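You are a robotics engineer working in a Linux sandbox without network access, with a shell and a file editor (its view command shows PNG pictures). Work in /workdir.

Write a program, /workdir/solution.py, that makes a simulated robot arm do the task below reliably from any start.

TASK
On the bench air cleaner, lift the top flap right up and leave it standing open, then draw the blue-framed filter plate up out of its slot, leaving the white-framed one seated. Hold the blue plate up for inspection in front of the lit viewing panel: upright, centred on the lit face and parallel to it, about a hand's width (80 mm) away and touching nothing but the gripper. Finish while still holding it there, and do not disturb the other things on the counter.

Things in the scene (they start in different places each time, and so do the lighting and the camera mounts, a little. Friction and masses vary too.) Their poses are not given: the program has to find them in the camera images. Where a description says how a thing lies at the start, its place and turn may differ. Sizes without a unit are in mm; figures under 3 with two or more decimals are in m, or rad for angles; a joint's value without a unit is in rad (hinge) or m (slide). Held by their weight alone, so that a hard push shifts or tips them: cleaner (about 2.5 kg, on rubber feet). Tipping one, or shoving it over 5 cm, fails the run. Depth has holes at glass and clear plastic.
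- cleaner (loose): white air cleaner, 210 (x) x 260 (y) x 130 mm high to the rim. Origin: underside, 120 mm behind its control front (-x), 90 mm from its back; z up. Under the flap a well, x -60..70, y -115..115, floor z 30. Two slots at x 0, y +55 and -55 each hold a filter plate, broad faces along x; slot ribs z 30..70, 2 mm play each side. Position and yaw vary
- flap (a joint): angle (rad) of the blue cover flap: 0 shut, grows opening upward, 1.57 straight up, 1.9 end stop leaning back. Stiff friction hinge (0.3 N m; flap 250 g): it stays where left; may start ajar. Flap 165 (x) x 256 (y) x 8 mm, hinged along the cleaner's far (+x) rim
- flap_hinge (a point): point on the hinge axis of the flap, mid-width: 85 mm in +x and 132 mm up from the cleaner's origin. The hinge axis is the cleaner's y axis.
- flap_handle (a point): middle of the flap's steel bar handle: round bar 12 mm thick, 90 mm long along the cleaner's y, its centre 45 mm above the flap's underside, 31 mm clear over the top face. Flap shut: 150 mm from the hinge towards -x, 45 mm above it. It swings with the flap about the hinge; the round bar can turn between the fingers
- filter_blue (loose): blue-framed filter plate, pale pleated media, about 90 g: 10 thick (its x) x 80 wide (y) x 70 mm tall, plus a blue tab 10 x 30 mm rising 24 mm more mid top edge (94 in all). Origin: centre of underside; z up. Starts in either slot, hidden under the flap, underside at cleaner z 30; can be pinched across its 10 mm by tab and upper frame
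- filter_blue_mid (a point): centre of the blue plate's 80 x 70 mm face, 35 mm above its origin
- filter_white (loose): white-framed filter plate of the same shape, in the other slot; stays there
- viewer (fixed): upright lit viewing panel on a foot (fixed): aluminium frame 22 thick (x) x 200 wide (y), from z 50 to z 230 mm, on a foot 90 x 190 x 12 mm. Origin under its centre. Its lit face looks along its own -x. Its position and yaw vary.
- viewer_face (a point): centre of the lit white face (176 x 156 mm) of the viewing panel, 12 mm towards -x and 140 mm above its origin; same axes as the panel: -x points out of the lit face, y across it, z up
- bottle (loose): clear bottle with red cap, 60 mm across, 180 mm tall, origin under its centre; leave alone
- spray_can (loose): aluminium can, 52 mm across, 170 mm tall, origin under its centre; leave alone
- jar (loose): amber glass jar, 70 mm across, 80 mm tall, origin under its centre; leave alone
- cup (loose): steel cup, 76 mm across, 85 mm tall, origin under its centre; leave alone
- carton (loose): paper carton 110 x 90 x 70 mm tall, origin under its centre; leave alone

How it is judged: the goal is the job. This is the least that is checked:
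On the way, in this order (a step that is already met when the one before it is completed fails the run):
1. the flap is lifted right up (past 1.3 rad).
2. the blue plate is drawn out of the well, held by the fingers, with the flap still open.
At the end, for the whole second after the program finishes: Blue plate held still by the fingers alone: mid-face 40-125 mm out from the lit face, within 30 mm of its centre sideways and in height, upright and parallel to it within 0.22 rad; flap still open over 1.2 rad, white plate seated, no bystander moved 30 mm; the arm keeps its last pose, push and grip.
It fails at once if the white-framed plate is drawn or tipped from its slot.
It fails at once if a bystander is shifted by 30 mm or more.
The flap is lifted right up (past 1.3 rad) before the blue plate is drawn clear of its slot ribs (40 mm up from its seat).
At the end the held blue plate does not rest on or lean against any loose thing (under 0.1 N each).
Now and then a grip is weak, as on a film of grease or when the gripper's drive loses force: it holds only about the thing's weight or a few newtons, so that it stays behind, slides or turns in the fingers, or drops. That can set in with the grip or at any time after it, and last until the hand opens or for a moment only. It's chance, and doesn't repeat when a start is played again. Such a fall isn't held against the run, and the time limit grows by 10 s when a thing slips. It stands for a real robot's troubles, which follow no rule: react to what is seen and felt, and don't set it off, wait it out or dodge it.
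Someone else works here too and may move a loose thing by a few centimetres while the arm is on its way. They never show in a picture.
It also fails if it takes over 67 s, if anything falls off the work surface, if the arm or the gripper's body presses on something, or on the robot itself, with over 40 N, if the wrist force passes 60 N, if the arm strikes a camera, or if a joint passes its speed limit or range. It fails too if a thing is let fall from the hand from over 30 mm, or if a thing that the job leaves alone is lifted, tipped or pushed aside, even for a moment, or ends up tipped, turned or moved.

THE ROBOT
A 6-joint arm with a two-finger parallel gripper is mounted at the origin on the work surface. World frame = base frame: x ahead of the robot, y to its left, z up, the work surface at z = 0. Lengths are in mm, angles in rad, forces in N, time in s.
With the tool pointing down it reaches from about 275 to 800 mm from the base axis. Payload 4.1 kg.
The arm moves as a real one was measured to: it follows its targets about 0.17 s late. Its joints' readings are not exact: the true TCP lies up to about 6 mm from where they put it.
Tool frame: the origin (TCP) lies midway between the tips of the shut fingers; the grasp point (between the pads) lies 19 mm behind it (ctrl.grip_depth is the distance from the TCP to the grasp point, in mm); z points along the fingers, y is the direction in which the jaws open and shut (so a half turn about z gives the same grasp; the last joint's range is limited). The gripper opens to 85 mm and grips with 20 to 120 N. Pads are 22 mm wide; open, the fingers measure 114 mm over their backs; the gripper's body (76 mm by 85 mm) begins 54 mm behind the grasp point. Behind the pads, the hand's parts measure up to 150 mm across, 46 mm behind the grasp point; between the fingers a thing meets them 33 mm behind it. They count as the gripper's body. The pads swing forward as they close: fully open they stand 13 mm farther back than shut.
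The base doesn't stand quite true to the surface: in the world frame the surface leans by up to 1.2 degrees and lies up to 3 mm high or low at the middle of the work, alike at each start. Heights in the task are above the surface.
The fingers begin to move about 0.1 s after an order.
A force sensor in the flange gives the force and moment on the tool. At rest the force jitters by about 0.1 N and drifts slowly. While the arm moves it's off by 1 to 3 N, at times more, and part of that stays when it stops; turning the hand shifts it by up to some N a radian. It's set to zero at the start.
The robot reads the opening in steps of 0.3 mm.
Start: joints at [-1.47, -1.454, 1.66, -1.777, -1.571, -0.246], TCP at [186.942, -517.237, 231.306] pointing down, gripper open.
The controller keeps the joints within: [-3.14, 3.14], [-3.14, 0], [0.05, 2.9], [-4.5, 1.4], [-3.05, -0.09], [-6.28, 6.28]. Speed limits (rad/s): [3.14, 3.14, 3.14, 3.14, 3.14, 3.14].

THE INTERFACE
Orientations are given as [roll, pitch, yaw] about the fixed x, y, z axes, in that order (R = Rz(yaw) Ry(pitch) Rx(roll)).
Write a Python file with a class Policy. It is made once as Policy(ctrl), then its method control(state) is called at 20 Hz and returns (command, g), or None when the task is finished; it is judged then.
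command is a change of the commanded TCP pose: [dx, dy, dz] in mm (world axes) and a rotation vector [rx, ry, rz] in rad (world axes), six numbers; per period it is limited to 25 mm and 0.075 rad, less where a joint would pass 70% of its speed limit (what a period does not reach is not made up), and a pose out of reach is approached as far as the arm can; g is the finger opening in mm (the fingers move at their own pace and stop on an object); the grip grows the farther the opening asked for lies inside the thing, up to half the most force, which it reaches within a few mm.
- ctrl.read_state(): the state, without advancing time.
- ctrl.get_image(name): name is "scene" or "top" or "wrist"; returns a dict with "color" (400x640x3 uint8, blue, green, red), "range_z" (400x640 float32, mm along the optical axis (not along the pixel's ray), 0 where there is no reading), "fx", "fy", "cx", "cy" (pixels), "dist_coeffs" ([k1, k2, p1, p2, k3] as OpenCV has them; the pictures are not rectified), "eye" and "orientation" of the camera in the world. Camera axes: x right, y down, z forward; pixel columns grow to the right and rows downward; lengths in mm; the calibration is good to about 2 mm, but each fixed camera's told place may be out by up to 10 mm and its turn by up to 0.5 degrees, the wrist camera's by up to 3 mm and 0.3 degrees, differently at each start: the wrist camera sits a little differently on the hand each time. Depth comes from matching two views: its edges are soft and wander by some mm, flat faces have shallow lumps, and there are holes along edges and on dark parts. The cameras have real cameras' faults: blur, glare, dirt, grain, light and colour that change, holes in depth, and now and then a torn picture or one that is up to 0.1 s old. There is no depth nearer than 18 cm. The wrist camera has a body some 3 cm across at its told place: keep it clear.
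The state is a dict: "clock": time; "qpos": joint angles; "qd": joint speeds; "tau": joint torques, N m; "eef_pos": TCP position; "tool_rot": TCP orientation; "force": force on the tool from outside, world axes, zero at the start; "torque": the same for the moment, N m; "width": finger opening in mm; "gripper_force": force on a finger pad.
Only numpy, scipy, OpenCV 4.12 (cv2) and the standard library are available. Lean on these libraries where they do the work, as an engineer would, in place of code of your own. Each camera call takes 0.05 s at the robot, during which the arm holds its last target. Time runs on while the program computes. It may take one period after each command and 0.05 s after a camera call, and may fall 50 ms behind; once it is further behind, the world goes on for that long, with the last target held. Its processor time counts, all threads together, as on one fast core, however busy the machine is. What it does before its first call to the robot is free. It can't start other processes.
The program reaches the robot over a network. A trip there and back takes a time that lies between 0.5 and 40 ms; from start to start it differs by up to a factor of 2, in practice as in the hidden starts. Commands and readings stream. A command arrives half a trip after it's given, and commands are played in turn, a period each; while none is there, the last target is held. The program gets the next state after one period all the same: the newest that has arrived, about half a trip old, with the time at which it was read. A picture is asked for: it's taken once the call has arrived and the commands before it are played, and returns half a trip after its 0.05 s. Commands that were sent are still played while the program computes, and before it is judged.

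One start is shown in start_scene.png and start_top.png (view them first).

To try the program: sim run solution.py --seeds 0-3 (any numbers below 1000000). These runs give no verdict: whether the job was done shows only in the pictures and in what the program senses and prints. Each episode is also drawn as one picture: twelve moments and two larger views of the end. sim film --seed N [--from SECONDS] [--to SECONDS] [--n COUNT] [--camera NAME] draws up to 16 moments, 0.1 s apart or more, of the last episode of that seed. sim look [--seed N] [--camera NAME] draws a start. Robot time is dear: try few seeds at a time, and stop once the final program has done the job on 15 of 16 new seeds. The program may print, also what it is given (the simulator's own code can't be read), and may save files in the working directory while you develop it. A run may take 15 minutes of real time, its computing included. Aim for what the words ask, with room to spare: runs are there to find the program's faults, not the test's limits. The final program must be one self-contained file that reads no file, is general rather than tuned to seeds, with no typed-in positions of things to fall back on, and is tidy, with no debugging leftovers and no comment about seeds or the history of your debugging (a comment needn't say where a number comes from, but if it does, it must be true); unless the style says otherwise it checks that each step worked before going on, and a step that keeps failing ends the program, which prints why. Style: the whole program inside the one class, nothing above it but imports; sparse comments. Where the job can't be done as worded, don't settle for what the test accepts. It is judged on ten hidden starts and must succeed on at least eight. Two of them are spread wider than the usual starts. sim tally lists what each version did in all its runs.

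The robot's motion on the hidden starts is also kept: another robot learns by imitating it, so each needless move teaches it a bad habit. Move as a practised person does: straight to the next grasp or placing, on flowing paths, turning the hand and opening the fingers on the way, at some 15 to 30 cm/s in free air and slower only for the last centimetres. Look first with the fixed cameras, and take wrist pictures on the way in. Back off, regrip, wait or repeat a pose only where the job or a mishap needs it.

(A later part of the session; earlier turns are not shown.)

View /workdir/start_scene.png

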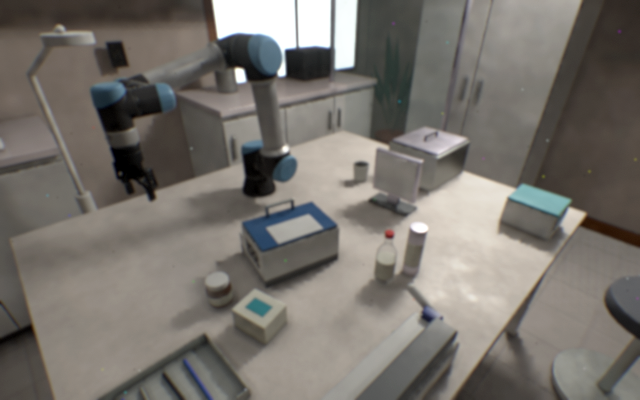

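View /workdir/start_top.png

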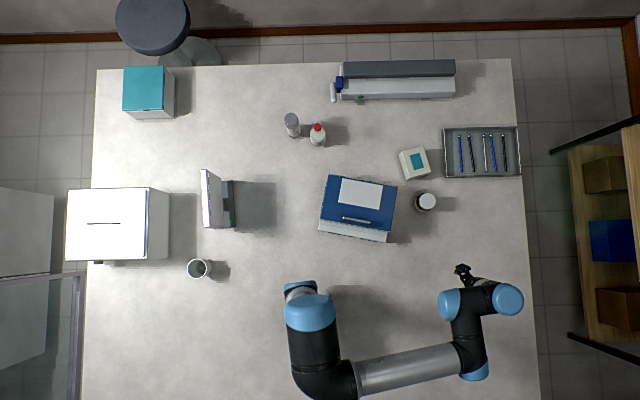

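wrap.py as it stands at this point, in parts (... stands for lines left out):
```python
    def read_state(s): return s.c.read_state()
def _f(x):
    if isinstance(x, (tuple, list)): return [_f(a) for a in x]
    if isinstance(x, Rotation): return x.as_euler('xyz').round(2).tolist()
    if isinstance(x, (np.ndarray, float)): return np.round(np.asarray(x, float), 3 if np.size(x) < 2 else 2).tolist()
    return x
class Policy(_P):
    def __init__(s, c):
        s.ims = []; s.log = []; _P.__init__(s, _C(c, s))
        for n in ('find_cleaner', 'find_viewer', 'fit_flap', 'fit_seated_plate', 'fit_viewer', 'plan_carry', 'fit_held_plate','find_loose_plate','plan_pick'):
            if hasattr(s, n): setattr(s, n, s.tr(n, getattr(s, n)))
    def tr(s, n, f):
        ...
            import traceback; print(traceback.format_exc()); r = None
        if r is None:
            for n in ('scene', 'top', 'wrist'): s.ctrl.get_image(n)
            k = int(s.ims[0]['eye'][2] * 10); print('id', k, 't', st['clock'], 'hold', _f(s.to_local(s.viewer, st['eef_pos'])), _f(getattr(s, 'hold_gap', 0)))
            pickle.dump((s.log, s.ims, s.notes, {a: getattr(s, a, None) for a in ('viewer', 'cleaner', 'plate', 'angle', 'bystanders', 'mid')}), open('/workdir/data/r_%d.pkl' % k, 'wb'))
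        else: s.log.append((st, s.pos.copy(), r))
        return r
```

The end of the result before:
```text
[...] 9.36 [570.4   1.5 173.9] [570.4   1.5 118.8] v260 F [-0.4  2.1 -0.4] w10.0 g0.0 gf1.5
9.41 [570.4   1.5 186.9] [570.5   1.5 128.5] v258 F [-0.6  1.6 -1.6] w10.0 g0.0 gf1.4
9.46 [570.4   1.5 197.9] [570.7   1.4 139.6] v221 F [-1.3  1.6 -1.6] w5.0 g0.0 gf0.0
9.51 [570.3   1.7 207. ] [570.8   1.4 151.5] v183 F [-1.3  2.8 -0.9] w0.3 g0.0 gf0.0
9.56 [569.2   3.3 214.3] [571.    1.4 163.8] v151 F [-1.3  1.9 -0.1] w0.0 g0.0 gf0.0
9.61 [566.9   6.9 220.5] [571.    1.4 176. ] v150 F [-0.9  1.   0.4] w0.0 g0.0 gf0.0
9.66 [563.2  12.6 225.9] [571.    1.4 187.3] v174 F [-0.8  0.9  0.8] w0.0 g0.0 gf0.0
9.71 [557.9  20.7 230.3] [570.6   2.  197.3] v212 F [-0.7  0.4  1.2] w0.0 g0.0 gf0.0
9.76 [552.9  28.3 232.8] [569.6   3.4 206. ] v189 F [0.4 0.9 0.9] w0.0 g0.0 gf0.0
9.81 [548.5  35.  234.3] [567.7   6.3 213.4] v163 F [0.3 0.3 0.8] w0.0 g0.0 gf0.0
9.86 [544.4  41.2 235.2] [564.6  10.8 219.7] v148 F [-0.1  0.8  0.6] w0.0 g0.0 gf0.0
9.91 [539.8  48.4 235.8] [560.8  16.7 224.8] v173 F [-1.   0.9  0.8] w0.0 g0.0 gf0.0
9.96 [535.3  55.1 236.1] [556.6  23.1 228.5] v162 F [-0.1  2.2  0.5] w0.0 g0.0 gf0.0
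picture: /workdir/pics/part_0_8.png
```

```bash
cd /workdir; cat > held.py <<'E'
    def fit_held_plate(self, view):
        """Slide, turn and sideways shift of the pinched plate, from its edges as the wrist camera sees it end on."""
        smooth = np.sqrt(cv2.GaussianBlur(view.color, (0, 0), 0.8).astype(np.float32))
        across, along = (np.tanh(np.linalg.norm(cv2.Sobel(smooth, -1, *d), axis=2) / 8) for d in ((1, 0), (0, 1)))
        along = cv2.erode(cv2.blur(along, (7, 1)), np.ones((1, 9)))
        camera = SimpleNamespace(**{**vars(view), **self.mount})
        sides = np.array([(x, y, z) for y in (-5, 5) for x, z in [(x, 70) for x in range(22, 41, 3)] + [(40, 50), (40, 30), (40, 10)]])
        corners = np.array([(40, 0, 0), (40, 0, 70), (15, 0, 94), (-15, 0, 94), (-40, 0, 70)])

        def best(*ranges):
            poses = np.array(list(product(*ranges)))
            slide, turn, shift, offset = poses.T[..., None]
            score = -0.004 * abs(slide[:, 0]) - 0.3 * abs(turn[:, 0]) - 0.01 * abs(shift[:, 0])
            for points, edges, weight in ((sides, across, 1.5), (corners, along, 1)):
                x, z = points[:, 0], self.PINCH_HEIGHT + 15 - points[:, 2]
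                tool = np.stack([x * np.cos(turn) + z * np.sin(turn) + shift, points[:, 1] + offset,
                                 z * np.cos(turn) - x * np.sin(turn) - 15 + slide], axis=-1)
                score += weight * cv2.remap(edges, *self.project(camera, tool), cv2.INTER_LINEAR).mean(axis=1)
            return poses[score.argmax()], score.max()

        offset = best(np.arange(-4, 33, 4), [0], [0], np.arange(-4, 4.1, 0.25))[0][3]
        return best(np.arange(-4, 33, 1.5), np.arange(-0.4, 0.41, 0.025), np.arange(-6, 6.1, 1.5), [offset])
E
cat > t3.py <<'E'
from lib import *; import time,sys
src=open('solution.py').read()+'\n'+open('held.py').read();exec(src)
np.set_printoptions(precision=2,suppress=True,linewidth=200)
class C:
    def get_image(s,n): return s.im
p=Policy(C())
def V(im,n): p.ctrl.im=im; v=p.look(n);v.color=im['color'];return v
p.mount=dict(eye=np.array([65.95,-6.83,-140.92]),axes=R.from_euler('xyz',[-14.94,-.09,90.01],degrees=True).as_matrix())
for f in sys.argv[1:] or sorted(glob.glob('data/r_*')):
    log,ims,notes,S=pickle.load(open(f,'rb'));print(f)
    for im in ims:
        if im['name']=='wrist' and im['t']>8.5 and 5<im['st']['width']<12:
            v=V(im,'wrist');t=time.time();print('  ',round(im['t'],2),p.fit_held_plate(v),round(time.time()-t,3))
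E
python3 t3.py
```

```text
data/r_14350.pkl
   9.73 (array([0.5, 0. , 0. , 1.5]), np.float64(1.614115391254425)) 0.065
   10.37 (array([0.5 , 0.  , 0.  , 1.25]), np.float64(1.6837256293296814)) 0.055
   10.79 (array([0.5, 0. , 0. , 1. ]), np.float64(1.8250917534828186)) 0.067
   11.82 (array([0.5, 0. , 0. , 1.5]), np.float64(1.7707643251419067)) 0.062
   11.82 (array([0.5, 0. , 0. , 1.5]), np.float64(1.7757006030082703)) 0.062
data/r_14381.pkl
data/r_14435.pkl
   9.69 (array([-1.  ,  0.  ,  0.  ,  1.25]), np.float64(2.0826689682006836)) 0.047
   10.04 (array([0.5 , 0.  , 0.  , 1.25]), np.float64(2.086799059391022)) 0.045
   10.28 (array([-1.  ,  0.  ,  0.  ,  1.25]), np.float64(2.0225578031539917)) 0.045
   11.28 (array([-1.  ,  0.  ,  0.  ,  1.25]), np.float64(2.019593306541443)) 0.038
   11.28 (array([-1.  ,  0.  ,  0.  ,  1.25]), np.float64(2.022579976081848)) 0.04
data/r_14485.pkl
   9.63 (array([2.  , 0.  , 0.  , 1.25]), np.float64(1.3887473208904266)) 0.045
   10.07 (array([2.  , 0.  , 0.  , 0.25]), np.float64(1.6416803164482117)) 0.043
   10.4 (array([-2.5 ,  0.03, -1.5 ,  0.5 ]), np.float64(1.6822467136383055)) 0.049
   11.39 (array([2.  , 0.  , 0.  , 1.25]), np.float64(1.377450005531311)) 0.04
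   11.39 (array([2.  , 0.  , 0.  , 1.25]), np.float64(1.4164146347045898)) 0.043
data/r_14521.pkl
data/r_14531.pkl
   10.49 (array([ 2. ,  0. ,  0. , -1.5]), np.float64(1.9769910736083984)) 0.038
   10.93 (array([ 2. ,  0. ,  0. , -1.5]), np.float64(2.095446304798126)) 0.034
   11.26 (array([ 2. ,  0. ,  0. , -1.5]), np.float64(2.015159384727478)) 0.036
   12.43 (array([ 0.5,  0. ,  0. , -1.5]), np.float64(2.080680940628052)) 0.027
   12.43 (array([ 0.5,  0. ,  0. , -1.5]), np.float64(2.0852188806533816)) 0.028
data/r_14547.pkl
   10.01 (array([0.5, 0. , 0. , 0. ]), np.float64(1.9414301853179932)) 0.029
   10.33 (array([0.5 , 0.  , 0.  , 0.25]), np.float64(1.5059576671123505)) 0.029
   10.56 (array([0.5 , 0.  , 0.  , 0.25]), np.float64(1.5835756402015686)) 0.028
   11.53 (array([0.5, 0. , 0. , 0.5]), np.float64(1.6625023226737976)) 0.029
   11.53 (array([0.5, 0. , 0. , 0.5]), np.float64(1.6661044101715088)) 0.029
data/r_14627.pkl
   10.26 (array([-4. ,  0. ,  1.5, -0.5]), np.float64(1.796895402908325)) 0.027
   10.6 (array([2.  , 0.  , 0.  , 0.75]), np.float64(1.5380771322250366)) 0.027
   10.84 (array([2.  , 0.  , 0.  , 0.75]), np.float64(1.6028355522155762)) 0.027
   11.89 (array([2.  , 0.  , 0.  , 0.75]), np.float64(1.7126664085388184)) 0.027
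   11.89 (array([2.  , 0.  , 0.  , 0.75]), np.float64(1.7130085988044739)) 0.028
data/r_14628.pkl
   9.97 (array([3.5 , 0.  , 0.  , 0.75]), np.float64(2.047086356639862)) 0.03
   10.31 (array([2., 0., 0., 1.]), np.float64(1.7958020133972168)) 0.029
   10.54 (array([2., 0., 0., 0.]), np.float64(1.3416028780937195)) 0.033
   11.57 (array([2., 0., 0., 1.]), np.float64(1.4882466359138489)) 0.039
   11.57 (array([2., 0., 0., 1.]), np.float64(1.4832070631980896)) 0.043
```

```bash
cd /workdir; cp solution.py v1.py; python3 - <<'E'
from ed import *
s=load()
tail=s[s.index('    # Geometry'):]
kin=s[s.index('    @staticmethod\n    def kinematics'):s.index('    def hold(self')]
rounded=s[s.index('    @staticmethod\n    def rounded'):s.index('    @staticmethod\n    def turned')]
head='''from itertools import product
from types import SimpleNamespace

import cv2
import numpy as np
from scipy.ndimage import gaussian_filter1d
from scipy.optimize import least_squares
from scipy.spatial.transform import Rotation


class Policy:
    """Opens the cleaner's flap, draws the blue plate and holds it before the viewer.

    Lengths are in mm. The cleaner's and the lit face's poses are [x, y, z, yaw];
    the plate's and the hand's are 4 x 4 frames.
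    """

    DT = 0.05
    SPEED, CREEP, ACCEL, TURN_RATE = 260.0, 75.0, 750.0, 1.1
    TRIES = 5
    UP = np.array([0.0, 0.0, 1.0])
    WEIGHT = np.array([1, 1, 1, 1000, 1000, 1000])
    JOINT_RANGE = np.array([[-3.1, -3.1, 0.1, -4.45, -2.9, -6.2], [3.1, -0.05, 2.8, 1.35, -0.25, 6.2]])
    HINGE = np.array([85.0, 0.0, 132.0])
    HANDLE = np.array([150.0, 0.0, 45.0])
    FLAP_OPEN = 1.66
    BAR_DEPTH = 15.0
    PINCH_HEIGHT = 60.0

    class Failed(Exception):
        pass

    def __init__(self, ctrl):
        cv2.setNumThreads(1)
        self.ctrl = ctrl
        self.rays = {}
        self.sightings = {"flap": [], "plate": [], "viewer": []}
        self.grip = 85.0
        self.steps = self.job()

    def control(self, state):
        self.state = state
        try:
            return next(self.steps, None)
        except self.Failed as reason:
            print(f"Stopped at {state['clock']:.1f} s: {reason}")
            return None

    # The job

    def job(self):
        self.survey()
        yield from self.open_flap()
        reached = yield from self.reach_into_well()
        for _ in range(self.TRIES):
            if reached and (yield from self.take_plate()):
                print("The blue plate is held before the viewer")
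                return
            print("The blue plate is not in hand: looking for it")
            yield from self.search_plate()
            reached = yield from self.reach_loose_plate()
        raise self.Failed("the blue plate could not be taken and held")

    def survey(self):
        self.tool = self.frame(self.state["eef_pos"], Rotation.from_euler("xyz", self.state["tool_rot"]))
        self.joints = self.solve_joints(self.tool, np.array(self.state["qpos"]))[0]
        wrist = self.look("wrist")
        self.mount = {"eye": (wrist.eye - self.tool[:3, 3]) @ self.tool[:3, :3], "axes": self.tool[:3, :3].T @ wrist.axes}
        for _ in range(self.TRIES):
            top, scene = self.look("top"), self.look("scene")
            cleaner = self.find_cleaner(top)
            viewers = [v for v in (self.find_viewer(view, scene.eye) for view in (top, scene)) if v is not None]
            if cleaner is not None and viewers:
                break
        else:
            raise self.Failed("the fixed cameras do not show both the cleaner and the viewer")
        self.cleaner, self.angle = cleaner[:4], cleaner[4]
        self.viewer = np.mean(viewers, axis=0) if np.linalg.norm(viewers[-1] - viewers[0]) < 50 else viewers[0]
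        self.bystanders = self.find_bystanders(top)

    def open_flap(self):
        def route():
            goal = self.hand_down(self.handle_tcp(), self.cleaner[3])
            above = np.r_[goal[:2, 3], max(goal[2, 3] + 100, start[2])]
            return [(above, 120, above[2] - goal[2, 3] - 40)], goal

        for _ in range(self.TRIES):
            start = self.tool[:3, 3]
            self.grip = 40 - 10 * self.angle
            if (yield from self.glide(route, self.watch_flap, (200, 130, 75), need="flap")):
                rest = self.state["force"].copy()
                if (yield from self.close(11, 10.5)) and (yield from self.swing_flap(rest)):
                    self.grip = 23
                    yield from self.hold(2)
                    return
            print("The handle is not in hand: taking it again")
            self.grip = max(26, self.state["width"])
            yield from self.hold(3)
            yield from self.rise_to(self.tool[2, 3] + 60)
            self.sightings["flap"].clear()
            self.watch_flap()
        raise self.Failed("the flap could not be lifted")

    def swing_flap(self, rest):
        """Carry the handle round the hinge, giving way to any force that is not along the arc."""
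        radius = np.linalg.norm(self.HANDLE)
        give = self.tool[:3, 3] - self.handle_tcp()
        speed, settled = 0.0, 0
        while settled < 3:
            force = self.state["force"] - rest
            if self.state["gripper_force"] < 0.1 or self.state["width"] > 18 or np.linalg.norm(force) > 38:
                yield self.command(self.frame(self.state["eef_pos"], self.tool))
                return False
            left = (self.FLAP_OPEN - self.angle) * radius
            speed = min(speed + 400 * self.DT, 170, np.sqrt(800 * max(left, 0)) + 5)
            self.angle = min(self.angle + speed * self.DT / radius, self.FLAP_OPEN)
            settled += self.angle == self.FLAP_OPEN
            _, axes = self.flap_frame(self.cleaner, self.angle)
            outward = self.HANDLE @ axes / radius
            for axis in (outward, axes[1]):
                give += axis * np.clip(0.04 * (force @ axis - np.clip(force @ axis, -4, 4)), -1, 1)
            lag = outward * (speed / 150) ** 2  # the lagging arm cuts inside the arc
            yield self.command(self.frame(self.handle_tcp() + give + lag, self.tool))
        return True

    def reach_into_well(self):
        """From the handle, up over the standing flap and down onto the blue plate's tab."""
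        start, height = self.tool[:3, 3], self.cleaner[2] + 337
        self.plate = self.upright(self.cleaner + [0, 0, 30, 0])
        self.watch_well()
        self.grasp = min(self.grasps()[:2], key=lambda g: np.linalg.norm(self.turn(self.tool, self.plate @ g.frame)))

        def route():
            if self.state["eef_pos"][2] > height - 40:
                self.grip = self.grasp.opening
            goal = self.plate @ self.grasp.frame
            return [(np.r_[start[:2], height], 35, 50), (np.r_[goal[:2, 3], height], 80, 120)], goal

        return (yield from self.glide(route, self.watch_well, (235, 110), need="plate"))

    def take_plate(self):
        """Grip the plate and present it; a grip that gives way at lift-off is taken afresh."""
        pick = self.tool
        for _ in range(3):
            if not (yield from self.close(self.grasp.thickness, 0)):
                return False
            self.held = np.linalg.inv(self.grasp.frame)
            self.hold_pose, gap = self.plan_hold(self.held)
            way = self.plan_route(self.hold_pose, self.body(self.grasp.thickness, self.held), gap, leave=self.exit_leg())
            if way is None:
                raise self.Failed("there is no clear way from the plate to the viewer")

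            def weak_at_seat():
                return self.state["gripper_force"] < 15 and np.linalg.norm(self.state["eef_pos"] - pick[:3, 3]) < 12

            if (yield from self.glide(lambda: (self.corners(way, self.hold_pose), self.hold_pose), self.watch_hold,
                                      (170, 95), turning=way.turning, ease=40,
                                      stop=lambda: weak_at_seat() or not self.holding())):
                return (yield from self.settle_hold())
            if not weak_at_seat():
                if not self.holding():
                    return False
                print("The plate met something: planning the way again")
                yield from self.rise_to(self.tool[2, 3] + 25)
                continue
            print("The grip is weak: taking the plate again")
            self.grip = self.grasp.opening
            yield from self.hold(2)
            yield from self.glide(lambda: ([], pick))
        if self.holding():
            raise self.Failed("the plate keeps meeting something on its way")
        return False

    def settle_hold(self):
        """Check the plate in the fingers before the viewer, and make up for any sliding."""
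        for _ in range(2 * self.TRIES):
            yield from self.hold(5)
            if not self.holding():
                return False
            self.watch_hold()
            if (np.linalg.norm(self.hold_pose[:3, 3] - self.state["eef_pos"]) < 9
                    and np.linalg.norm(self.turn(self.tool, self.hold_pose)) < 0.07):
                yield from self.hold(1)
                return self.holding()
            yield from self.glide(lambda: ([], self.hold_pose), stop=lambda: not self.holding())
        raise self.Failed("the plate does not come to rest before the viewer")

    def search_plate(self):
        """Find the plate from above: where it was lost, else where a fixed camera sees its blue, else in the well."""
        lost = np.array(self.state["eef_pos"])
        in_well = (abs(self.to_local(self.cleaner, lost)[:2]) < [25, 90]).all()
        self.grip = max(32, self.state["width"])
        yield from self.hold(2)
        yield from self.rise_to(self.cleaner[2] + (215 if in_well else 270))
        for hint in (None, None, "scene", "top", "well", "scene"):
            if hint:
                spot = self.cleaner[:3] if hint == "well" else self.plate_points(self.look(hint), lost, 350)
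                if not len(spot):
                    continue
                camera_above = np.r_[np.atleast_2d(spot).mean(axis=0)[:2], self.cleaner[2] + 335]
                yield from self.rise_to(camera_above[2])
                yield from self.glide(lambda: ([], self.hand_down(camera_above, self.cleaner[3])), creep=0)
            yield from self.hold(4)
            view = self.look("wrist")
            self.sightings["plate"].clear()
            if self.watch_well(view):
                return
            self.plate = self.find_loose_plate(view, lost)
            if self.plate is not None:
                return
        raise self.Failed("the blue plate is nowhere to be seen")

    def reach_loose_plate(self):
        self.grasp, way = self.plan_pick()
        self.grip = self.grasp.opening
        lying = self.grasp.thickness > 10
        margin = np.eye(4)
        margin[2, 3] = 6 * lying

        def route():
            goal = margin @ self.plate @ self.grasp.frame
            return self.corners(way, goal), goal

        def watch():
            view = self.look("wrist")
            if not self.watch_well(view):
                plate = self.find_loose_plate(view, self.plate[:3, 3], self.plate)
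                self.plate = self.plate if plate is None else plate

        if not (yield from self.glide(route, watch, (110,), turning=way.turning)):
            return False
        if lying:
            yield from self.touch_down()
        return True

    def touch_down(self):
        """Feel for the surface under the plate's tab and stop just above it."""
        yield from self.hold(5)
        rest = self.state["force"][2]
        for _ in range(22):
            if self.state["force"][2] - rest > 3:
                yield self.command(self.frame(self.state["eef_pos"] + 2 * self.UP, self.tool))
                break
            yield self.command(self.frame(self.tool[:3, 3] - 0.4 * self.UP, self.tool))

    def holding(self):
        return self.state["width"] > self.grasp.thickness - 4

    # Keeping the estimates up to date

    def sighted(self, name, pose):
        """Record a sighting; the estimate is the median of those that agree with it."""
        self.sightings[name].append(pose)
        return np.median([p for p in self.sightings[name] if np.linalg.norm((p - pose)[:2]) < 10], axis=0)

    def watch_flap(self):
        for _ in range(2):
            found = self.fit_flap(self.look("wrist"), self.cleaner)
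            if found is None:
                return
            jumped = self.sightings["flap"] and np.linalg.norm(found[:3] - self.cleaner[:3]) > 10
            found = self.sighted("flap", found)
            self.cleaner, self.angle = found[:4], found[4]
            if not jumped:
                return

    def watch_well(self, view=None):
        """Follow the seated plate, and the cleaner with it; make sure that the flap stands clear."""
        for _ in range(2):
            view = view or self.look("wrist")
            found = self.fit_seated_plate(view)
            if found is None:
                return False
            jumped = self.sightings["plate"] and np.linalg.norm(found[:2] - self.plate[:2, 3]) > 10
            found = self.sighted("plate", found)
            self.plate = self.upright(found)
            slot = np.copysign(55, self.to_local(self.cleaner, found[:3])[1])
            origin = self.to_world(found, [0, -slot, 0])[:2]
            if np.linalg.norm(origin - self.cleaner[:2]) > 9:
                self.cleaner = np.r_[origin, self.cleaner[2], found[3]]
            if not jumped:
                break
            view = None
        return True

    def watch_hold(self):
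        view = self.look("wrist")
        viewer = self.fit_viewer(view, self.viewer)
        if viewer is not None:
            self.viewer = self.sighted("viewer", viewer)
        if self.grasp.square and self.holding():
            self.held = self.fit_held_plate(view)
        self.hold_pose = self.plan_hold(self.held)[0]

    # Planning

    def handle_tcp(self):
        hinge, axes = self.flap_frame(self.cleaner, self.angle)
        return hinge + self.HANDLE @ axes - self.BAR_DEPTH * self.UP

    def hand_down(self, pos, yaw):
        """Hand pointing down with its jaws along yaw, the nearer way round."""
        frames = [self.frame(pos, Rotation.from_euler("xyz", [np.pi, 0, yaw + side * np.pi / 2])) for side in (-1, 1)]
        return min(frames, key=lambda frame: np.linalg.norm(self.turn(self.tool, frame)))

    def grasps(self):
        """Ways to grip the plate, in its own frame: pinches across it, then grips on the tab's sides for when it lies flat."""
        found = []

        def add(pos, jaws, back, thickness, opening, square=False):
            for side in (1, -1):
                y, z = side * np.array(jaws, float), -np.array(back, float)
                frame = self.frame(pos, np.column_stack([np.cross(y, z), y, z]))
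                found.append(SimpleNamespace(frame=frame, thickness=thickness, opening=opening, square=square))

        add([0, 0, self.PINCH_HEIGHT], [1, 0, 0], self.UP, 10, 32, square=True)
        for side, (y, z, slant) in product((1, -1), ((0, 64, 0.45), (27, 57, 0.45), (27, 57, 0.9), (27, 50, 1.4))):
            add([0, side * y, z], [1, 0, 0], [0, side * np.sin(slant), np.cos(slant)], 10, 30)
        for side, slant in product((1, -1), (0.85, 0.6, 0.35)):
            add([side * (11 * np.sin(slant) - 3.5), 0, 76 + 3 * np.cos(slant)], [0, 1, 0],
                [side * np.cos(slant), 0, np.sin(slant)], 30, 46)
        return found

    def body(self, opening, held=None):
        """Points on the hand, its camera and any plate it holds, in the tool frame."""
        jaw = opening / 2
        outline = np.array([(0, 11, jaw + 8), (36, 11, jaw + 15), (50, 20, jaw + 33), (70, 20, jaw / 2 + 50),
                            (73, 38, jaw / 2 + 52), (88, 38, jaw / 4 + 64), (125, 42, 45), (200, 45, 45)])
        back = np.r_[0:110:12, 125, 160, 200]
        x, y = (np.interp(back, outline[:, 0], outline[:, i]) for i in (1, 2))
        points = [(a * i, b * j, -z) for a, b, z in zip(x, y, back) for i in (-1, 1) for j in (-1, 1)]
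        points += list(self.mount["eye"] + list(product((20,), (-20, 0, 20), (-20, 0, 20))))
        if held is not None:
            points += list(self.apply(held, list(product((-5, 5), (-40, -20, 0, 20, 40), (0, 35, 70)))))
        return np.array(points)

    def obstacles(self):
        """Boxes as (centre, axes as rows, half sizes)."""
        hinge, axes = self.flap_frame(self.cleaner, self.angle)
        walls = (([0, 0, 15], [90, 130, 15]), ([-70, 0, 65], [10, 130, 65]), ([80, 0, 65], [10, 130, 65]),
                 ([0, 123, 65], [80, 8, 65]), ([0, -123, 65], [80, 8, 65]), ([-100, 0, 48], [20, 130, 48]),
                 ([0, 0, 50], [13, 105, 20]), ([0, -self.slot, 77], [5, 40, 47]), ([0, 0, -50], [900, 900, 50]))
        viewer = (([12, 0, -25], [12, 100, 115]), ([12, 0, -134], [45, 95, 6]))
        return [*((self.to_world(pose, centre), self.rz(pose[3]).T, half)
                  for pose, boxes in ((self.cleaner, walls), (self.viewer, viewer)) for centre, half in boxes),
                (hinge + [82, 0, 4] @ axes, axes, [83, 128, 6]), (hinge + [150, 0, 28] @ axes, axes, [8, 50, 24]),
                *self.bystanders]

    def clearance(self, points):
        """Least gap to the surroundings for each row of points."""
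        middle = points.mean(axis=1)
        reach = np.linalg.norm(points[0] - middle[0], axis=1).max() + 60
        gaps = np.full(len(points), 60.0)
        for centre, axes, half in self.obstacles():
            near = self.box_distance((middle - centre) @ axes.T, half) < reach
            if near.any():
                gaps[near] = np.minimum(gaps[near], self.box_distance((points[near] - centre) @ axes.T, half).min(axis=1))
        return gaps

    def arm_can_follow(self, frames):
        joints = self.joints
        for frame in frames:
            joints, miss = self.solve_joints(frame, joints)
            links = self.kinematics(joints)[2][2:]
            spine = np.linspace(links[:-1], links[1:], 5).reshape(1, -1, 3)
            if miss > 3 or (joints != joints.clip(*self.JOINT_RANGE)).any() or self.clearance(spine)[0] < 59:
                return False
        return True

    def plan_hold(self, held):
        """The hand pose that puts the plate nearest to 80 mm before the face's centre with room all round, and that room."""
        body = self.body(self.grasp.thickness, held)
        hands = [self.upright(np.r_[self.to_world(self.viewer, [-80, 0, -35]), self.viewer[3] + flip]) @ np.linalg.inv(held)
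                 for flip in (0, np.pi)]
        # A leaning hand leans away from the panel; an upright one has its camera towards the robot.
        hand = min(hands, key=lambda h: h[:2, 0] @ self.viewer[:2] / 5000 - h[:3, 2] @ self.rz(self.viewer[3])[:, 0])
        points = self.apply(hand, body)
        shifts = np.zeros((1, 3))
        if self.clearance(points[None])[0] < 15:
            shifts = np.array(list(product(np.arange(-32, 33, 4.0), (-16, 0, 16), (0, 9, 18))))
        moves = shifts @ self.rz(self.viewer[3]).T
        gaps = self.clearance(points + moves[:, None])
        best = (((shifts * [1, 2, 2]) ** 2).sum(axis=1) + 60 * np.maximum(15 - gaps, 0) ** 2).argmin()
        return self.frame(hand[:3, 3] + moves[best], hand), gaps[best]

    def plan_pick(self):
        """A grip on the plate as it now lies from which it can be presented, and the way to it."""
        options = []
        for self.grasp in self.grasps():
            goal = self.plate @ self.grasp.frame
            if goal[2, 2] > -0.5:
                continue
            points = self.apply(goal, self.body(self.grasp.opening))
            tips, rest = self.clearance(points[None, :8])[0], self.clearance(points[None, 8:])[0]
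            hold, room = self.plan_hold(np.linalg.inv(self.grasp.frame))
            if tips > -6 and rest > 3 and room > 5:
                effort = np.linalg.norm(self.turn(self.tool, goal)) + 2 * (hold[2, 2] + goal[2, 2])
                options.append((effort - min(rest, room, 12) / 3 - 2 * self.grasp.square, self.grasp, goal, hold, rest))
        for _, grasp, goal, hold, gap in sorted(options, key=lambda option: option[0]):
            way = self.plan_route(goal, self.body(grasp.opening), gap, enter=40 * (grasp.thickness == 10))
            if way and self.arm_can_follow([goal, hold]):
                return grasp, way
        raise self.Failed("the blue plate lies where the hand cannot take it")

    def exit_leg(self):
        """The straight move that frees the plate: out of the well, or off the surface."""
        local = self.to_local(self.cleaner, self.apply(self.tool @ self.held, list(product((0,), (-40, 40), (0, 70)))))
        in_well = (abs(local.mean(axis=0)[:2]) < [85, 130]).all()
        return max(138 - local[:, 2].min(), 10) if in_well else 40

    def corners(self, way, goal):
        entry = goal[:3, 3] - way.enter * goal[:3, 2]
        corners = [(np.r_[way.start[:2], way.height], way.height - way.start[2] - way.leave, 70)]
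        if way.via is not None:
            corners.append((np.r_[way.via[:2], way.height], 90, 90))
        corners.append((np.r_[entry[:2], way.height], way.cut, way.height - entry[2] - 10))
        return corners + [(entry, 15, 10)] * (way.enter > 0)

    def plan_route(self, goal, body, gap, leave=0, enter=0):
        """The shortest of a few up, across and down ways to a goal that keeps clear."""
        start, turn = self.tool[:3, 3], self.turn(self.tool, goal)
        side = np.sign(self.to_local(self.cleaner, goal[:3, 3])[1])
        vias = [None] + [self.to_world(self.cleaner, [0, side * y, 0]) for y in (130, 200)]
        ways = []
        for lift, via, cut, share in product((238, 290, 345, 410), vias, (100, 35), (0.85, 0.45)):
            way = SimpleNamespace(start=start, via=via, cut=cut, leave=leave, enter=enter, turning=(leave, share),
                                  height=max(self.cleaner[2] + lift, start[2] + leave))
            corners = self.corners(way, goal)
            length = np.linalg.norm(np.diff([start, *(c[0] for c in corners), goal[:3, 3]], axis=0), axis=1).sum()
            ways.append((length + (100 - cut) / 3 + 20 * (1 - share), way, corners))
        tight = []
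        for _, way, corners in sorted(ways, key=lambda option: option[0]):
            path, run = self.rounded(start, corners, goal[:3, 3], 36)
            turns = Rotation.from_rotvec(np.outer(self.turned(run, run[-1], *way.turning), turn)).as_matrix()
            frames = np.array([self.frame(p, r @ self.tool[:3, :3]) for p, r in zip(path, turns)])
            wanted = np.minimum(np.minimum(22, 0.4 * (run - leave) + 3), gap - 2 + 0.12 * (run[-1] - run))
            checked = (run > leave) & (run < run[-1] - 15)
            spare = (self.clearance(self.apply(frames, body)) - wanted)[checked].min(initial=0)
            if spare >= 0 and self.arm_can_follow(frames[5::6]):
                return way
            tight.append((spare, way, frames))
        for spare, way, frames in sorted(tight, key=lambda option: -option[0]):
            if -10 < spare < 0 and self.arm_can_follow(frames[5::6]):
                return way
        return None

    # Motion

    def kinematics(self, joints):
        """Tool frame, Jacobian and joint origins of the arm, which has a UR5e's link lengths."""
        frame, origins, axes = np.diag([-1.0, -1, 1, 1]), [], []
        for q, d, a, twist in zip(joints - [0, 0, 0, 0, 0, np.pi / 2], (162.5, 0, 0, 133.3, 99.7, 272.9),
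                                  (0, -425, -392.2, 0, 0, 0), (1, 0, 0, 1, -1, 0)):
            origins.append(frame[:3, 3])
            axes.append(frame[:3, 2])
            c, s, flat = np.cos(q), np.sin(q), 1 - abs(twist)
            frame = frame @ [[c, -s * flat, s * twist, a * c], [s, c * flat, -c * twist, a * s],
                             [0, twist, flat, d], [0, 0, 0, 1]]
        return frame, np.hstack([np.cross(axes, frame[:3, 3] - origins), axes]).T, np.array(origins)

    def solve_joints(self, goal, joints):
        """Joints for a pose, or for the nearest the arm gets with its elbow still bent, and the miss."""
        for _ in range(20):
            frame, jacobian, _ = self.kinematics(joints)
            jacobian = jacobian * self.WEIGHT[:, None]
            miss = np.r_[goal[:3, 3] - frame[:3, 3], self.turn(frame, goal)] * self.WEIGHT
            step = np.linalg.lstsq(jacobian, miss, rcond=None)[0]
            if joints[2] + step[2] < 0.2:
                bend = 0.2 - joints[2]
                step = np.linalg.lstsq(jacobian * [1, 1, 0, 1, 1, 1], miss - bend * jacobian[:, 2], rcond=None)[0]
                step[2] = bend
            joints = joints + step / max(1, 2 * abs(step).max())
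            if abs(step).max() < 1e-3:
                break
        return joints, np.linalg.norm(miss)

    def command(self, goal):
        """A step towards a pose, kept to what the arm plays in full so that the commanded pose stays known."""
        change = self.solve_joints(goal, self.joints)[0] - self.joints
        step = self.kinematics(self.joints)[1] @ change
        excess = max(abs(change).max() / 0.1, np.linalg.norm(step[:3]) / 23, np.linalg.norm(step[3:]) / 0.07)
        self.joints, self.behind = self.joints + change / max(excess, 1), excess > 1
        before, self.tool = self.tool, self.kinematics(self.joints)[0]
        return np.r_[self.tool[:3, 3] - before[:3, 3], self.turn(before, self.tool)], self.grip

    def hold(self, periods):
        for _ in range(periods):
            yield np.zeros(6), self.grip

    def close(self, thickness, opening):
        """Shut the fingers and tell whether they stopped on something of that thickness."""
        self.grip = opening
        widths = []
        while len(widths) < 6 or (widths[-2] - widths[-1] > 0.5 and len(widths) < 40):
            yield from self.hold(1)
            widths.append(self.state["width"])
        return abs(widths[-1] - thickness) < 4 and self.state["gripper_force"] > 0.1

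    def rise_to(self, height):
        goal = self.frame(np.r_[self.tool[:2, 3], height], self.tool)
        if height > self.tool[2, 3] + 10:
            yield from self.glide(lambda: ([], goal), creep=0, guarded=False)
        yield from self.hold(2)

    def glide(self, route, watch=None, marks=(), need=None, turning=(0, 0.85), ease=0, creep=22, stop=None, guarded=True):
        """Follow route(), which gives corners and a goal frame and may change under way; False if cut short.

        watch() is called at each of the marks, given as distances from the goal. The move does not go past the
        last mark without a sighting of the thing it needs. Its first ease and last creep mm are slow.
        """
        start, marks = self.tool, list(marks)
        corners, goal = route()
        knots, turn = np.array([c[0] for c in corners] + [goal[:3, 3]]), self.turn(start, goal)
        done, speed, looked, rest = 0.0, 0.0, False, self.state["force"]
        while True:
            corners, goal = route()
            error = np.array([c[0] for c in corners] + [goal[:3, 3]]) - knots
            worst = np.linalg.norm(error, axis=1).max()
            knots += error * min(0.4, 6 / (worst + 1e-6))
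            turn += 0.3 * (self.turn(start, goal, near=turn) - turn)
            path, run = self.rounded(start[:3, 3], [(k, *c[1:]) for k, c in zip(knots, corners)], knots[-1], 120)
            left = (1 - done) * run[-1]
            limits = self.speed_limits(path, run, self.turned(run, run[-1], *turning) * np.linalg.norm(turn), ease, creep)
            speed = min(speed + self.ACCEL * self.DT, np.sqrt(self.ACCEL * left) + 5,
                        np.interp(done * run[-1] + speed * self.DT / 2, run, limits))
            if worst > 4:
                speed = min(speed, max(left - 45, 0) * 90 / worst)
            # The arm holds its target during a picture, so the steps on either side of it are longer.
            due = bool(marks) and left < marks[0]
            done = min(done + speed * self.DT * (1.6 if due or looked else 1) / run[-1], 1)
            pos = [np.interp(done * run[-1], run, path[:, i]) for i in range(3)]
            rot = Rotation.from_rotvec(turn * self.turned(done * run[-1], run[-1], *turning)).as_matrix()
            yield self.command(self.frame(pos, rot @ start[:3, :3]))
            if stop and stop():
                return False
            rest = rest + 0.08 * (self.state["force"] - rest)
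            if guarded and np.linalg.norm(self.state["force"] - rest) > 13:
                yield self.command(self.frame(self.state["eef_pos"] + 3 * self.UP, self.tool))
                return False
            if done == 1 and worst < 0.7 and not self.behind:
                return True
            looked = due
            if due:
                marks = [mark for mark in marks if mark <= left]
                watch()
                if need and not marks and not self.sightings[need]:
                    return False

    def speed_limits(self, path, run, angle, ease, creep):
        step = run[1]
        bend = np.linalg.norm(np.gradient(np.gradient(path, step, axis=0), step, axis=0), axis=1)
        limit = np.sqrt(1.3 * self.ACCEL / (bend + 1e-6)).clip(40, self.SPEED)
        limit = np.minimum(limit, self.TURN_RATE / (np.gradient(angle, step) + 1e-6))
        limit = np.minimum(limit, np.select([run > run[-1] - creep, run < ease], [self.CREEP, 1.7 * self.CREEP], np.inf))
        return np.sqrt(np.minimum.accumulate((limit ** 2 + 2 * self.ACCEL * run)[::-1])[::-1] - 2 * self.ACCEL * run)

    @staticmethod
    def turned(run, length, after, share):
        """Part of the hand's turn made so far: it starts after a distance and takes a share of the rest."""
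        after = min(after, 0.7 * length)
        u = np.clip((run - after) / (share * (length - after)), 0, 1)
        return u * u * (3 - 2 * u)

'''
geo='''    # Geometry

    @staticmethod
    def frame(pos, rot):
        frame = np.eye(4)
        frame[:3, :3], frame[:3, 3] = rot.as_matrix() if isinstance(rot, Rotation) else rot[:3, :3], pos
        return frame

    @staticmethod
    def apply(frame, points):
        return np.asarray(points) @ np.swapaxes(frame[..., :3, :3], -1, -2) + frame[..., None, :3, 3]

    @staticmethod
    def turn(start, goal, near=None):
        """Rotation vector from one frame to another; close to a half turn it keeps to the sense of near."""
        turn = Rotation.from_matrix(goal[:3, :3] @ start[:3, :3].T).as_rotvec()
        if near is not None and turn @ near < -4:
            turn *= 1 - 2 * np.pi / np.linalg.norm(turn)
        return turn

    @staticmethod
    def box_distance(local, half):
        x, y, z = np.moveaxis(abs(local) - half, -1, 0)
        return np.sqrt(x.clip(0) ** 2 + y.clip(0) ** 2 + z.clip(0) ** 2) + np.minimum(np.maximum(np.maximum(x, y), z), 0)

    def upright(self, pose):
        return self.frame(pose[:3], self.rz(pose[3]))

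'''
save(head+rounded.replace('count=120','count')+geo+tail.replace('    # Geometry\n\n',''))
rep('''            self.plate = self.upright(found)
            slot = np.copysign(55, self.to_local(self.cleaner, found[:3])[1])
            origin = self.to_world(found, [0, -slot, 0])[:2]''','''            self.plate = self.upright(found)
            self.slot = np.copysign(55, self.to_local(self.cleaner, found[:3])[1])
            origin = self.to_world(found, [0, -self.slot, 0])[:2]''')
rep("        self.grip = 85.0\n","        self.grip = 85.0\n        self.slot = 0.0\n")
rep("return self.fit_flap(view, pose) or (pose, self.flap_angle(view, pose) or 0.0)","refined = self.fit_flap(view, pose)\n                return np.r_[pose, self.flap_angle(view, pose) or 0] if refined is None else refined")
rep("        return guess[:4], guess[4]","        return guess")
rep("flat[..., 2] > 192","flat[..., 2] > 207")
rep('''hand=hand, eye=''','''color=im["color"], hand=hand, eye=''')
meth('flap_angle','''
    def flap_angle(self, view, pose):
        """The commonest angle about the hinge among the blue points that the flap could sweep."""
        p = self.to_local(pose, view.xyz[view.is_blue]) - self.HINGE
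        p = p[(abs(p[:, 1]) < 130) & (p[:, 2] > -8)]
        radius = np.hypot(p[:, 0], p[:, 2])
        swept = (radius > 50) & (radius < 165)
        angles = np.arctan2(p[swept, 2], -p[swept, 0])
        x, _, z = self.to_local(pose, view.eye) - self.HINGE
        angles -= (angles < np.arctan2(z, -x)) * 8 / radius[swept]
        counts, edges = np.histogram(angles, 105, (-0.1, 2.0))
        if counts.sum() < 150:
            return None
        return edges[gaussian_filter1d(counts.astype(float), 1.5).argmax()] + 0.01
''')
meth('fit_seated_plate','''
    def plate_points(self, view, around, within):
        """The largest cluster of points of the plate's blue, which has less green in it than the flap's."""
        step = view.color.shape[0] // view.depth.shape[0]
        b, g, r = view.color[::step, ::step][view.is_blue].astype(float).T
        p = view.xyz[view.is_blue][g - r < 0.28 * (b - r)]
        p = p[(np.linalg.norm((p - around)[:, :2], axis=1) < within) & (p[:, 2] < self.cleaner[2] + 170)]
        hinge, axes = self.flap_frame(self.cleaner, self.angle)
        p = self.thin(p[self.box_distance((p - hinge) @ axes.T - [82, 0, 4], [83, 128, 4]) > 10], 300)
        if len(p) < 12:
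            return p[:0]
        near = cdist(p, p) < 75
        return p[cdist(p, p[near[near.sum(axis=1).argmax()]].mean(axis=0)[None])[:, 0] < 75]

    def fit_seated_plate(self, view):
        """Pose of the blue plate if it stands in its slot."""
        p = self.plate_points(view, self.cleaner[:3], 160)
        p = p[(abs(self.to_local(self.cleaner, p) - [0, 0, 88]) < [60, 160, 60]).all(axis=1)]
        if len(p) < 40:
            return None
        guess = np.r_[np.median(p[:, :2], axis=0), self.cleaner[2] + 30, self.cleaner[3]]
        fit = least_squares(lambda q: np.r_[self.plate_distance(self.to_local(q, p)), (q - guess) * [0.3, 0.1, 1, 40]],
                            guess, loss="soft_l1", x_scale=[1, 1, 1, 0.02], max_nfev=15)
        fits = abs(fit.fun[:len(p)]) < 3
        tab = fits & (self.to_local(fit.x, p)[:, 2] > 88)
        return fit.x if fits.mean() > 0.65 and tab.sum() > 8 and abs(fit.x[2] - guess[2]) < 8 else None

    def find_loose_plate(self, view, around, guess=None):
        """Frame of the blue plate however it lies."""
        p = self.plate_points(view, around, 300)
        if len(p) < 60:
            return None
        guesses = [guess]
        if guess is None:
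            middle = p.mean(axis=0)
            long, _, normal = np.linalg.svd(p - middle, full_matrices=False)[2]
            guesses = []
            for x in (normal, np.cross(long, self.UP) / np.linalg.norm(np.cross(long, self.UP))):
                x = x * np.sign(x @ (view.eye - middle))
                basis = np.array([long, np.cross(x, long)])
                centre, _, _, spin = self.rectangle((p - middle) @ basis.T)
                for quarter in spin + np.arange(4) * np.pi / 2:
                    z = [np.cos(quarter), np.sin(quarter)] @ basis
                    guesses.append(self.frame(middle + centre @ basis - 5 * x - 47 * z, np.column_stack([x, np.cross(z, x), z])))

        def moved(start, q):
            return start @ self.frame(q[:3], Rotation.from_rotvec(q[3:] / 50))

        def misfit(q, start):
            return np.r_[self.plate_distance(self.apply(np.linalg.inv(moved(start, q)), p)), 0.1 * q]

        fits = [(least_squares(misfit, np.zeros(6), loss="soft_l1", args=(start,), max_nfev=15), start) for start in guesses]
        fit, start = min(fits, key=lambda pair: pair[0].cost)
        plate = moved(start, fit.x)
        on_plate = self.apply(np.linalg.inv(plate), p[abs(fit.fun[:len(p)]) < 3])
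        if len(on_plate) < 0.7 * len(p) or np.ptp(on_plate[:, 1]) < 55 or (on_plate[:, 2] > 78).sum() < 5:
            return None
        return plate

    def fit_held_plate(self, view):
        """The pinched plate's frame in the hand, from its edges as the wrist camera sees it end on."""
        left = int(view.lens[0, 2]) - 60
        smooth = np.sqrt(cv2.GaussianBlur(view.color[:, left:left + 150], (0, 0), 0.8).astype(np.float32))
        across, along = (np.tanh(np.linalg.norm(cv2.Sobel(smooth, -1, *d), axis=2) / 8) for d in ((1, 0), (0, 1)))
        along = cv2.erode(cv2.blur(along, (7, 1)), np.ones((1, 9)))
        camera = SimpleNamespace(**{**vars(view), **self.mount})
        outline = [(x, 70) for x in range(22, 41, 3)] + [(40, 50), (40, 30), (40, 10)]
        sides = np.array([(x, y, z) for y in (-5, 5) for x, z in outline])
        corners = np.array([(40, 0, 0), (40, 0, 70), (15, 0, 94), (-15, 0, 94), (-40, 0, 70)])
        pivot = 15

        def best(*ranges):
            poses = np.stack(np.meshgrid(*ranges), axis=-1).reshape(-1, 4).astype(np.float32)
            slide, tilt, shift, offset = poses.T[..., None]
            score = -abs(poses) @ [0.004, 0.3, 0.01, 0]
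            for points, edges, weight in ((sides, across, 1.5), (corners, along, 1)):
                x, z = points[:, 0], self.PINCH_HEIGHT + pivot - points[:, 2]
                u, v = self.project(camera, np.stack([x * np.cos(tilt) + z * np.sin(tilt) + shift, points[:, 1] + offset,
                                                      z * np.cos(tilt) - x * np.sin(tilt) - pivot + slide], axis=-1))
                score += weight * cv2.remap(edges, u - left, v, cv2.INTER_LINEAR).mean(axis=1)
            return poses[score.argmax()]

        offset = best(np.arange(-4, 33, 4), [0], [0], np.arange(-4, 4.1, 0.25))[3]
        slide, tilt, shift, _ = best(np.arange(-4, 33, 2), np.arange(-0.39, 0.4, 0.03), np.arange(-6, 6.1, 1.5), [offset])
        held = np.linalg.inv(self.grasp.frame)
        if slide < 7 and abs(tilt) < 0.07:
            return held
        turned = Rotation.from_rotvec([0, tilt, 0])
        return self.frame([shift, 0, slide - pivot] + turned.apply([0, 0, pivot]), turned) @ held
''')
rep("from scipy.spatial.transform","from scipy.spatial.distance import cdist\nfrom scipy.spatial.transform")
E
sed -i 's/s.log.append((st, s.pos.copy(), r))/s.log.append((st, s.tool[:3,3].copy(), r))/; s/'"'plan_carry'"'/'"'plan_route','plan_hold'"'/' wrap.py
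python3 - <<'E'
s=open('/workdir/wrap.py').read()
s=s.replace("    if isinstance(x, Rotation)","    if isinstance(x, SimpleNamespace): return {k: _f(v) for k, v in vars(x).items()}\n    if isinstance(x, np.ndarray) and x.shape == (4, 4): return _f(x[:3, 3]) + _f(Rotation.from_matrix(x[:3, :3]))\n    if isinstance(x, Rotation)")
s=s.replace("_f(getattr(s, 'hold_gap', 0))","''")
open('/workdir/wrap.py','w').write(s)
E
cat > t4.py <<'E'
from lib import *; import time,sys
from solution import Policy
np.set_printoptions(precision=2,suppress=True,linewidth=200)
class C:
    def get_image(s,n): return s.im
p=Policy(C())
def V(im,n): p.ctrl.im=im; return p.look(n)
p.mount=dict(eye=np.array([65.95,-6.83,-140.92]),axes=R.from_euler('xyz',[-14.94,-.09,90.01],degrees=True).as_matrix())
for f in sys.argv[1:] or sorted(glob.glob('data/r_*')):
    log,ims,notes,S=pickle.load(open(f,'rb'));print(f)
    top=[i for i in ims if i['name']=='top'][0];sc=[i for i in ims if i['name']=='scene'][0]
    print(p.find_cleaner(V(top,'top')),p.find_viewer(V(top,'top'),sc['eye']),p.find_viewer(V(sc,'scene'),sc['eye']))
    p.cleaner,p.angle=S['cleaner'],S['angle']
    for im in ims:
        if im['name']=='wrist' and 4.5<im['t']<8.2:
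            v=V(im,'wrist');c=im['color'][::2,::2][v.is_blue].astype(float);z=p.to_local(p.cleaner,v.xyz[v.is_blue]);k=(c[:,1]-c[:,2])/(c[:,0]-c[:,2])
            pl=(abs(z-[0,0,110])<[8,100,18]).all(1);fl=(z[:,2]>140)
            t=time.time();r=p.fit_seated_plate(v);t=time.time()-t;L=p.find_loose_plate(v,p.cleaner[:3])
            print('  ',round(im['t'],2),'ang',p.flap_angle(v,p.cleaner),r,round(t,3),'hue',np.percentile(k[pl],[5,50,95]),np.percentile(k[fl],[5,50,95]) if fl.any() else 0,'loose',None if L is None else (L[:3,3],L[:3,2]))
E
OMP_NUM_THREADS=1 python3 t4.py
```

```text
data/r_14350.pkl
[627.62 -45.65  12.57  -0.26   0.01] [663.81 175.16 154.14   1.54] [658.83 178.22 153.86   1.56]
   6.11 ang None [605.87 -96.81  32.72  -0.25] 0.012 hue [0.11 0.18 0.29] [0.16 0.22 0.28] loose None
   7.23 ang 1.63 [607.09 -95.56  32.76  -0.25] 0.009 hue [0.1  0.14 0.18] [0.43 0.45 0.47] loose None
   7.71 ang 1.63 [607.58 -95.37  33.94  -0.24] 0.013 hue [0.1  0.17 0.21] [0.45 0.46 0.48] loose None
data/r_14381.pkl
[528.23  32.36   5.63  -0.13   0.03] [521.95 411.14 145.21   1.88] [532.05 419.83 150.95   1.9 ]
   6.11 ang None [526.27 -18.38  36.26  -0.12] 0.011 hue [0.16 0.17 0.19] [0.18 0.22 0.26] loose (array([497.43, -13.91,  66.37]), array([ 0.49, -0.03,  0.87]))
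   7.2 ang 1.65 [526.   -18.56  35.81  -0.13] 0.009 hue [0.16 0.17 0.22] [0.46 0.48 0.51] loose (array([532.21,  34.09,  87.14]), array([-0.12, -0.99,  0.04]))
   7.73 ang None [526.7  -19.04  35.82  -0.14] 0.013 hue [0.16 0.17 0.23] [0.45 0.47 0.48] loose (array([520.95, -56.79,  89.67]), array([ 0.15,  0.99, -0.  ]))
data/r_14435.pkl
[ 492.46 -145.      1.9    -0.11    0.05] [543.28 319.95 144.28   2.16] [543.81 319.56 142.92   2.16]
   5.41 ang None [500.78 -94.08  33.64  -0.12] 0.008 hue [0.06 0.09 0.1 ] [0.09 0.1  0.13] loose None
   6.5 ang 1.65 [498.87 -93.22  32.77  -0.1 ] 0.008 hue [0.04 0.08 0.1 ] [0.32 0.38 0.41] loose None
   7.05 ang None [501.07 -93.61  33.41  -0.12] 0.009 hue [0.06 0.08 0.1 ] [0.32 0.36 0.4 ] loose (array([500.69, -93.53,  33.43]), array([ 0., -0.,  1.]))
data/r_14485.pkl
[598.2  -45.25   7.25  -0.06   0.11] [608.71 293.78 144.75   2.1 ] [616.6  300.67 146.53   2.11]
   5.92 ang None [602.11  13.05  37.01  -0.05] 0.009 hue [0.1  0.12 0.16] [0.28 0.28 0.28] loose None
   7.06 ang 1.63 [601.47  13.82  37.07  -0.05] 0.008 hue [0.1  0.13 0.16] [0.41 0.43 0.46] loose None
   7.55 ang 1.6099999999999999 [602.07  14.27  37.42  -0.07] 0.011 hue [0.11 0.13 0.17] [0.41 0.44 0.47] loose (array([598.26, -25.3 ,  96.46]), array([ 0.08,  0.99, -0.14]))
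data/r_14521.pkl
[559.89  48.59  12.9    0.14   0.05] [425.46 262.16 155.31   1.79] [438.66 266.78 134.44   1.76]
   6.2 ang None [569.72   1.69  36.27   0.16] 0.013 hue [0.11 0.12 0.16] [0.14 0.16 0.16] loose (array([537.62,  12.22,  65.04]), array([ 0.52, -0.33,  0.78]))
   7.29 ang 1.65 [569.49   1.53  35.59   0.15] 0.01 hue [0.08 0.1  0.11] [0.37 0.39 0.42] loose None
   7.83 ang None [570.64   1.65  35.55   0.14] 0.014 hue [0.08 0.1  0.12] [0.39 0.42 0.45] loose (array([575.78, -46.93,  87.85]), array([-0.11,  0.99,  0.03]))
data/r_14531.pkl
[ 502.18 -127.56   -3.93    0.22    0.07] [602.33 379.38 139.93   1.82] [615.12 361.71 145.31   1.83]
   5.73 ang None [501.26 -88.62  34.38   0.23] 0.014 hue [0.12 0.16 0.21] [0.46 0.46 0.46] loose None
   6.81 ang 1.67 [500.89 -89.14  34.35   0.21] 0.014 hue [0.13 0.15 0.21] [0.44 0.47 0.52] loose (array([ 508.88, -129.85,   87.29]), array([-0.2 ,  0.98,  0.02]))
   7.18 ang 1.67 [501.76 -88.53  34.7    0.21] 0.013 hue [0.12 0.15 0.19] [0.4  0.46 0.5 ] loose (array([498.56, -71.27,  54.7 ]), array([ 0.08, -0.47,  0.88]))
   7.51 ang None [501.96 -88.91  34.89   0.22] 0.014 hue [0.11 0.15 0.18] [0.45 0.49 0.52] loose None
data/r_14547.pkl
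[ 534.28 -176.58   -8.19   -0.22    0.1 ] [597.95 290.44 134.96   1.75] [602.4  286.78 153.99   1.74]
   5.48 ang None [ 530.7  -232.55   31.56   -0.17] 0.011 hue [0.13 0.15 0.16] [0.16 0.17 0.19] loose None
   6.56 ang 1.65 [ 530.98 -232.18   31.12   -0.21] 0.007 hue [0.14 0.15 0.16] [0.47 0.49 0.51] loose (array([ 541.5 , -179.53,   84.06]), array([-0.2 , -0.98,  0.02]))
   7.08 ang None [ 531.69 -232.48   31.65   -0.22] 0.011 hue [0.14 0.15 0.16] [0.48 0.5  0.52] loose (array([ 536.69, -205.87,  107.15]), array([-0.14, -0.71, -0.69]))
data/r_14627.pkl
[ 545.16 -228.25    6.5     0.05    0.09] [580.56 383.76 142.75   2.27] [573.78 392.57 134.05   2.26]
   5.37 ang None [ 543.09 -166.65   35.9     0.03] 0.017 hue [0.06 0.09 0.12] [0.32 0.33 0.33] loose None
   6.47 ang 1.65 [ 541.88 -165.     36.31    0.04] 0.007 hue [0.07 0.1  0.11] [0.36 0.39 0.42] loose None
   7.02 ang None [ 542.44 -166.32   36.26    0.04] 0.012 hue [0.08 0.1  0.12] [0.39 0.42 0.44] loose (array([ 543.61, -166.18,   36.27]), array([-0.02, -0.  ,  1.  ]))
data/r_14628.pkl
[534.87 -55.18   8.68  -0.2    0.03] [547.32 397.7  150.75   1.95] [539.89 406.62 148.18   1.96]
   5.88 ang None [538.29  -1.24  35.66  -0.22] 0.01 hue [0.1  0.12 0.14] [0.15 0.16 0.23] loose None
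   6.96 ang 1.65 [536.05  -0.24  35.48  -0.2 ] 0.011 hue [0.11 0.14 0.19] [0.46 0.49 0.51] loose None
   7.49 ang None [537.69  -0.45  35.41  -0.2 ] 0.012 hue [0.1  0.12 0.13] [0.47 0.49 0.51] loose (array([547.61,  52.03,  87.11]), array([-0.19, -0.98,  0.04]))
/workdir/t4.py:16: RuntimeWarning: invalid value encountered in divide
  v=V(im,'wrist');c=im['color'][::2,::2][v.is_blue].astype(float);z=p.to_local(p.cleaner,v.xyz[v.is_blue]);k=(c[:,1]-c[:,2])/(c[:,0]-c[:,2])
```

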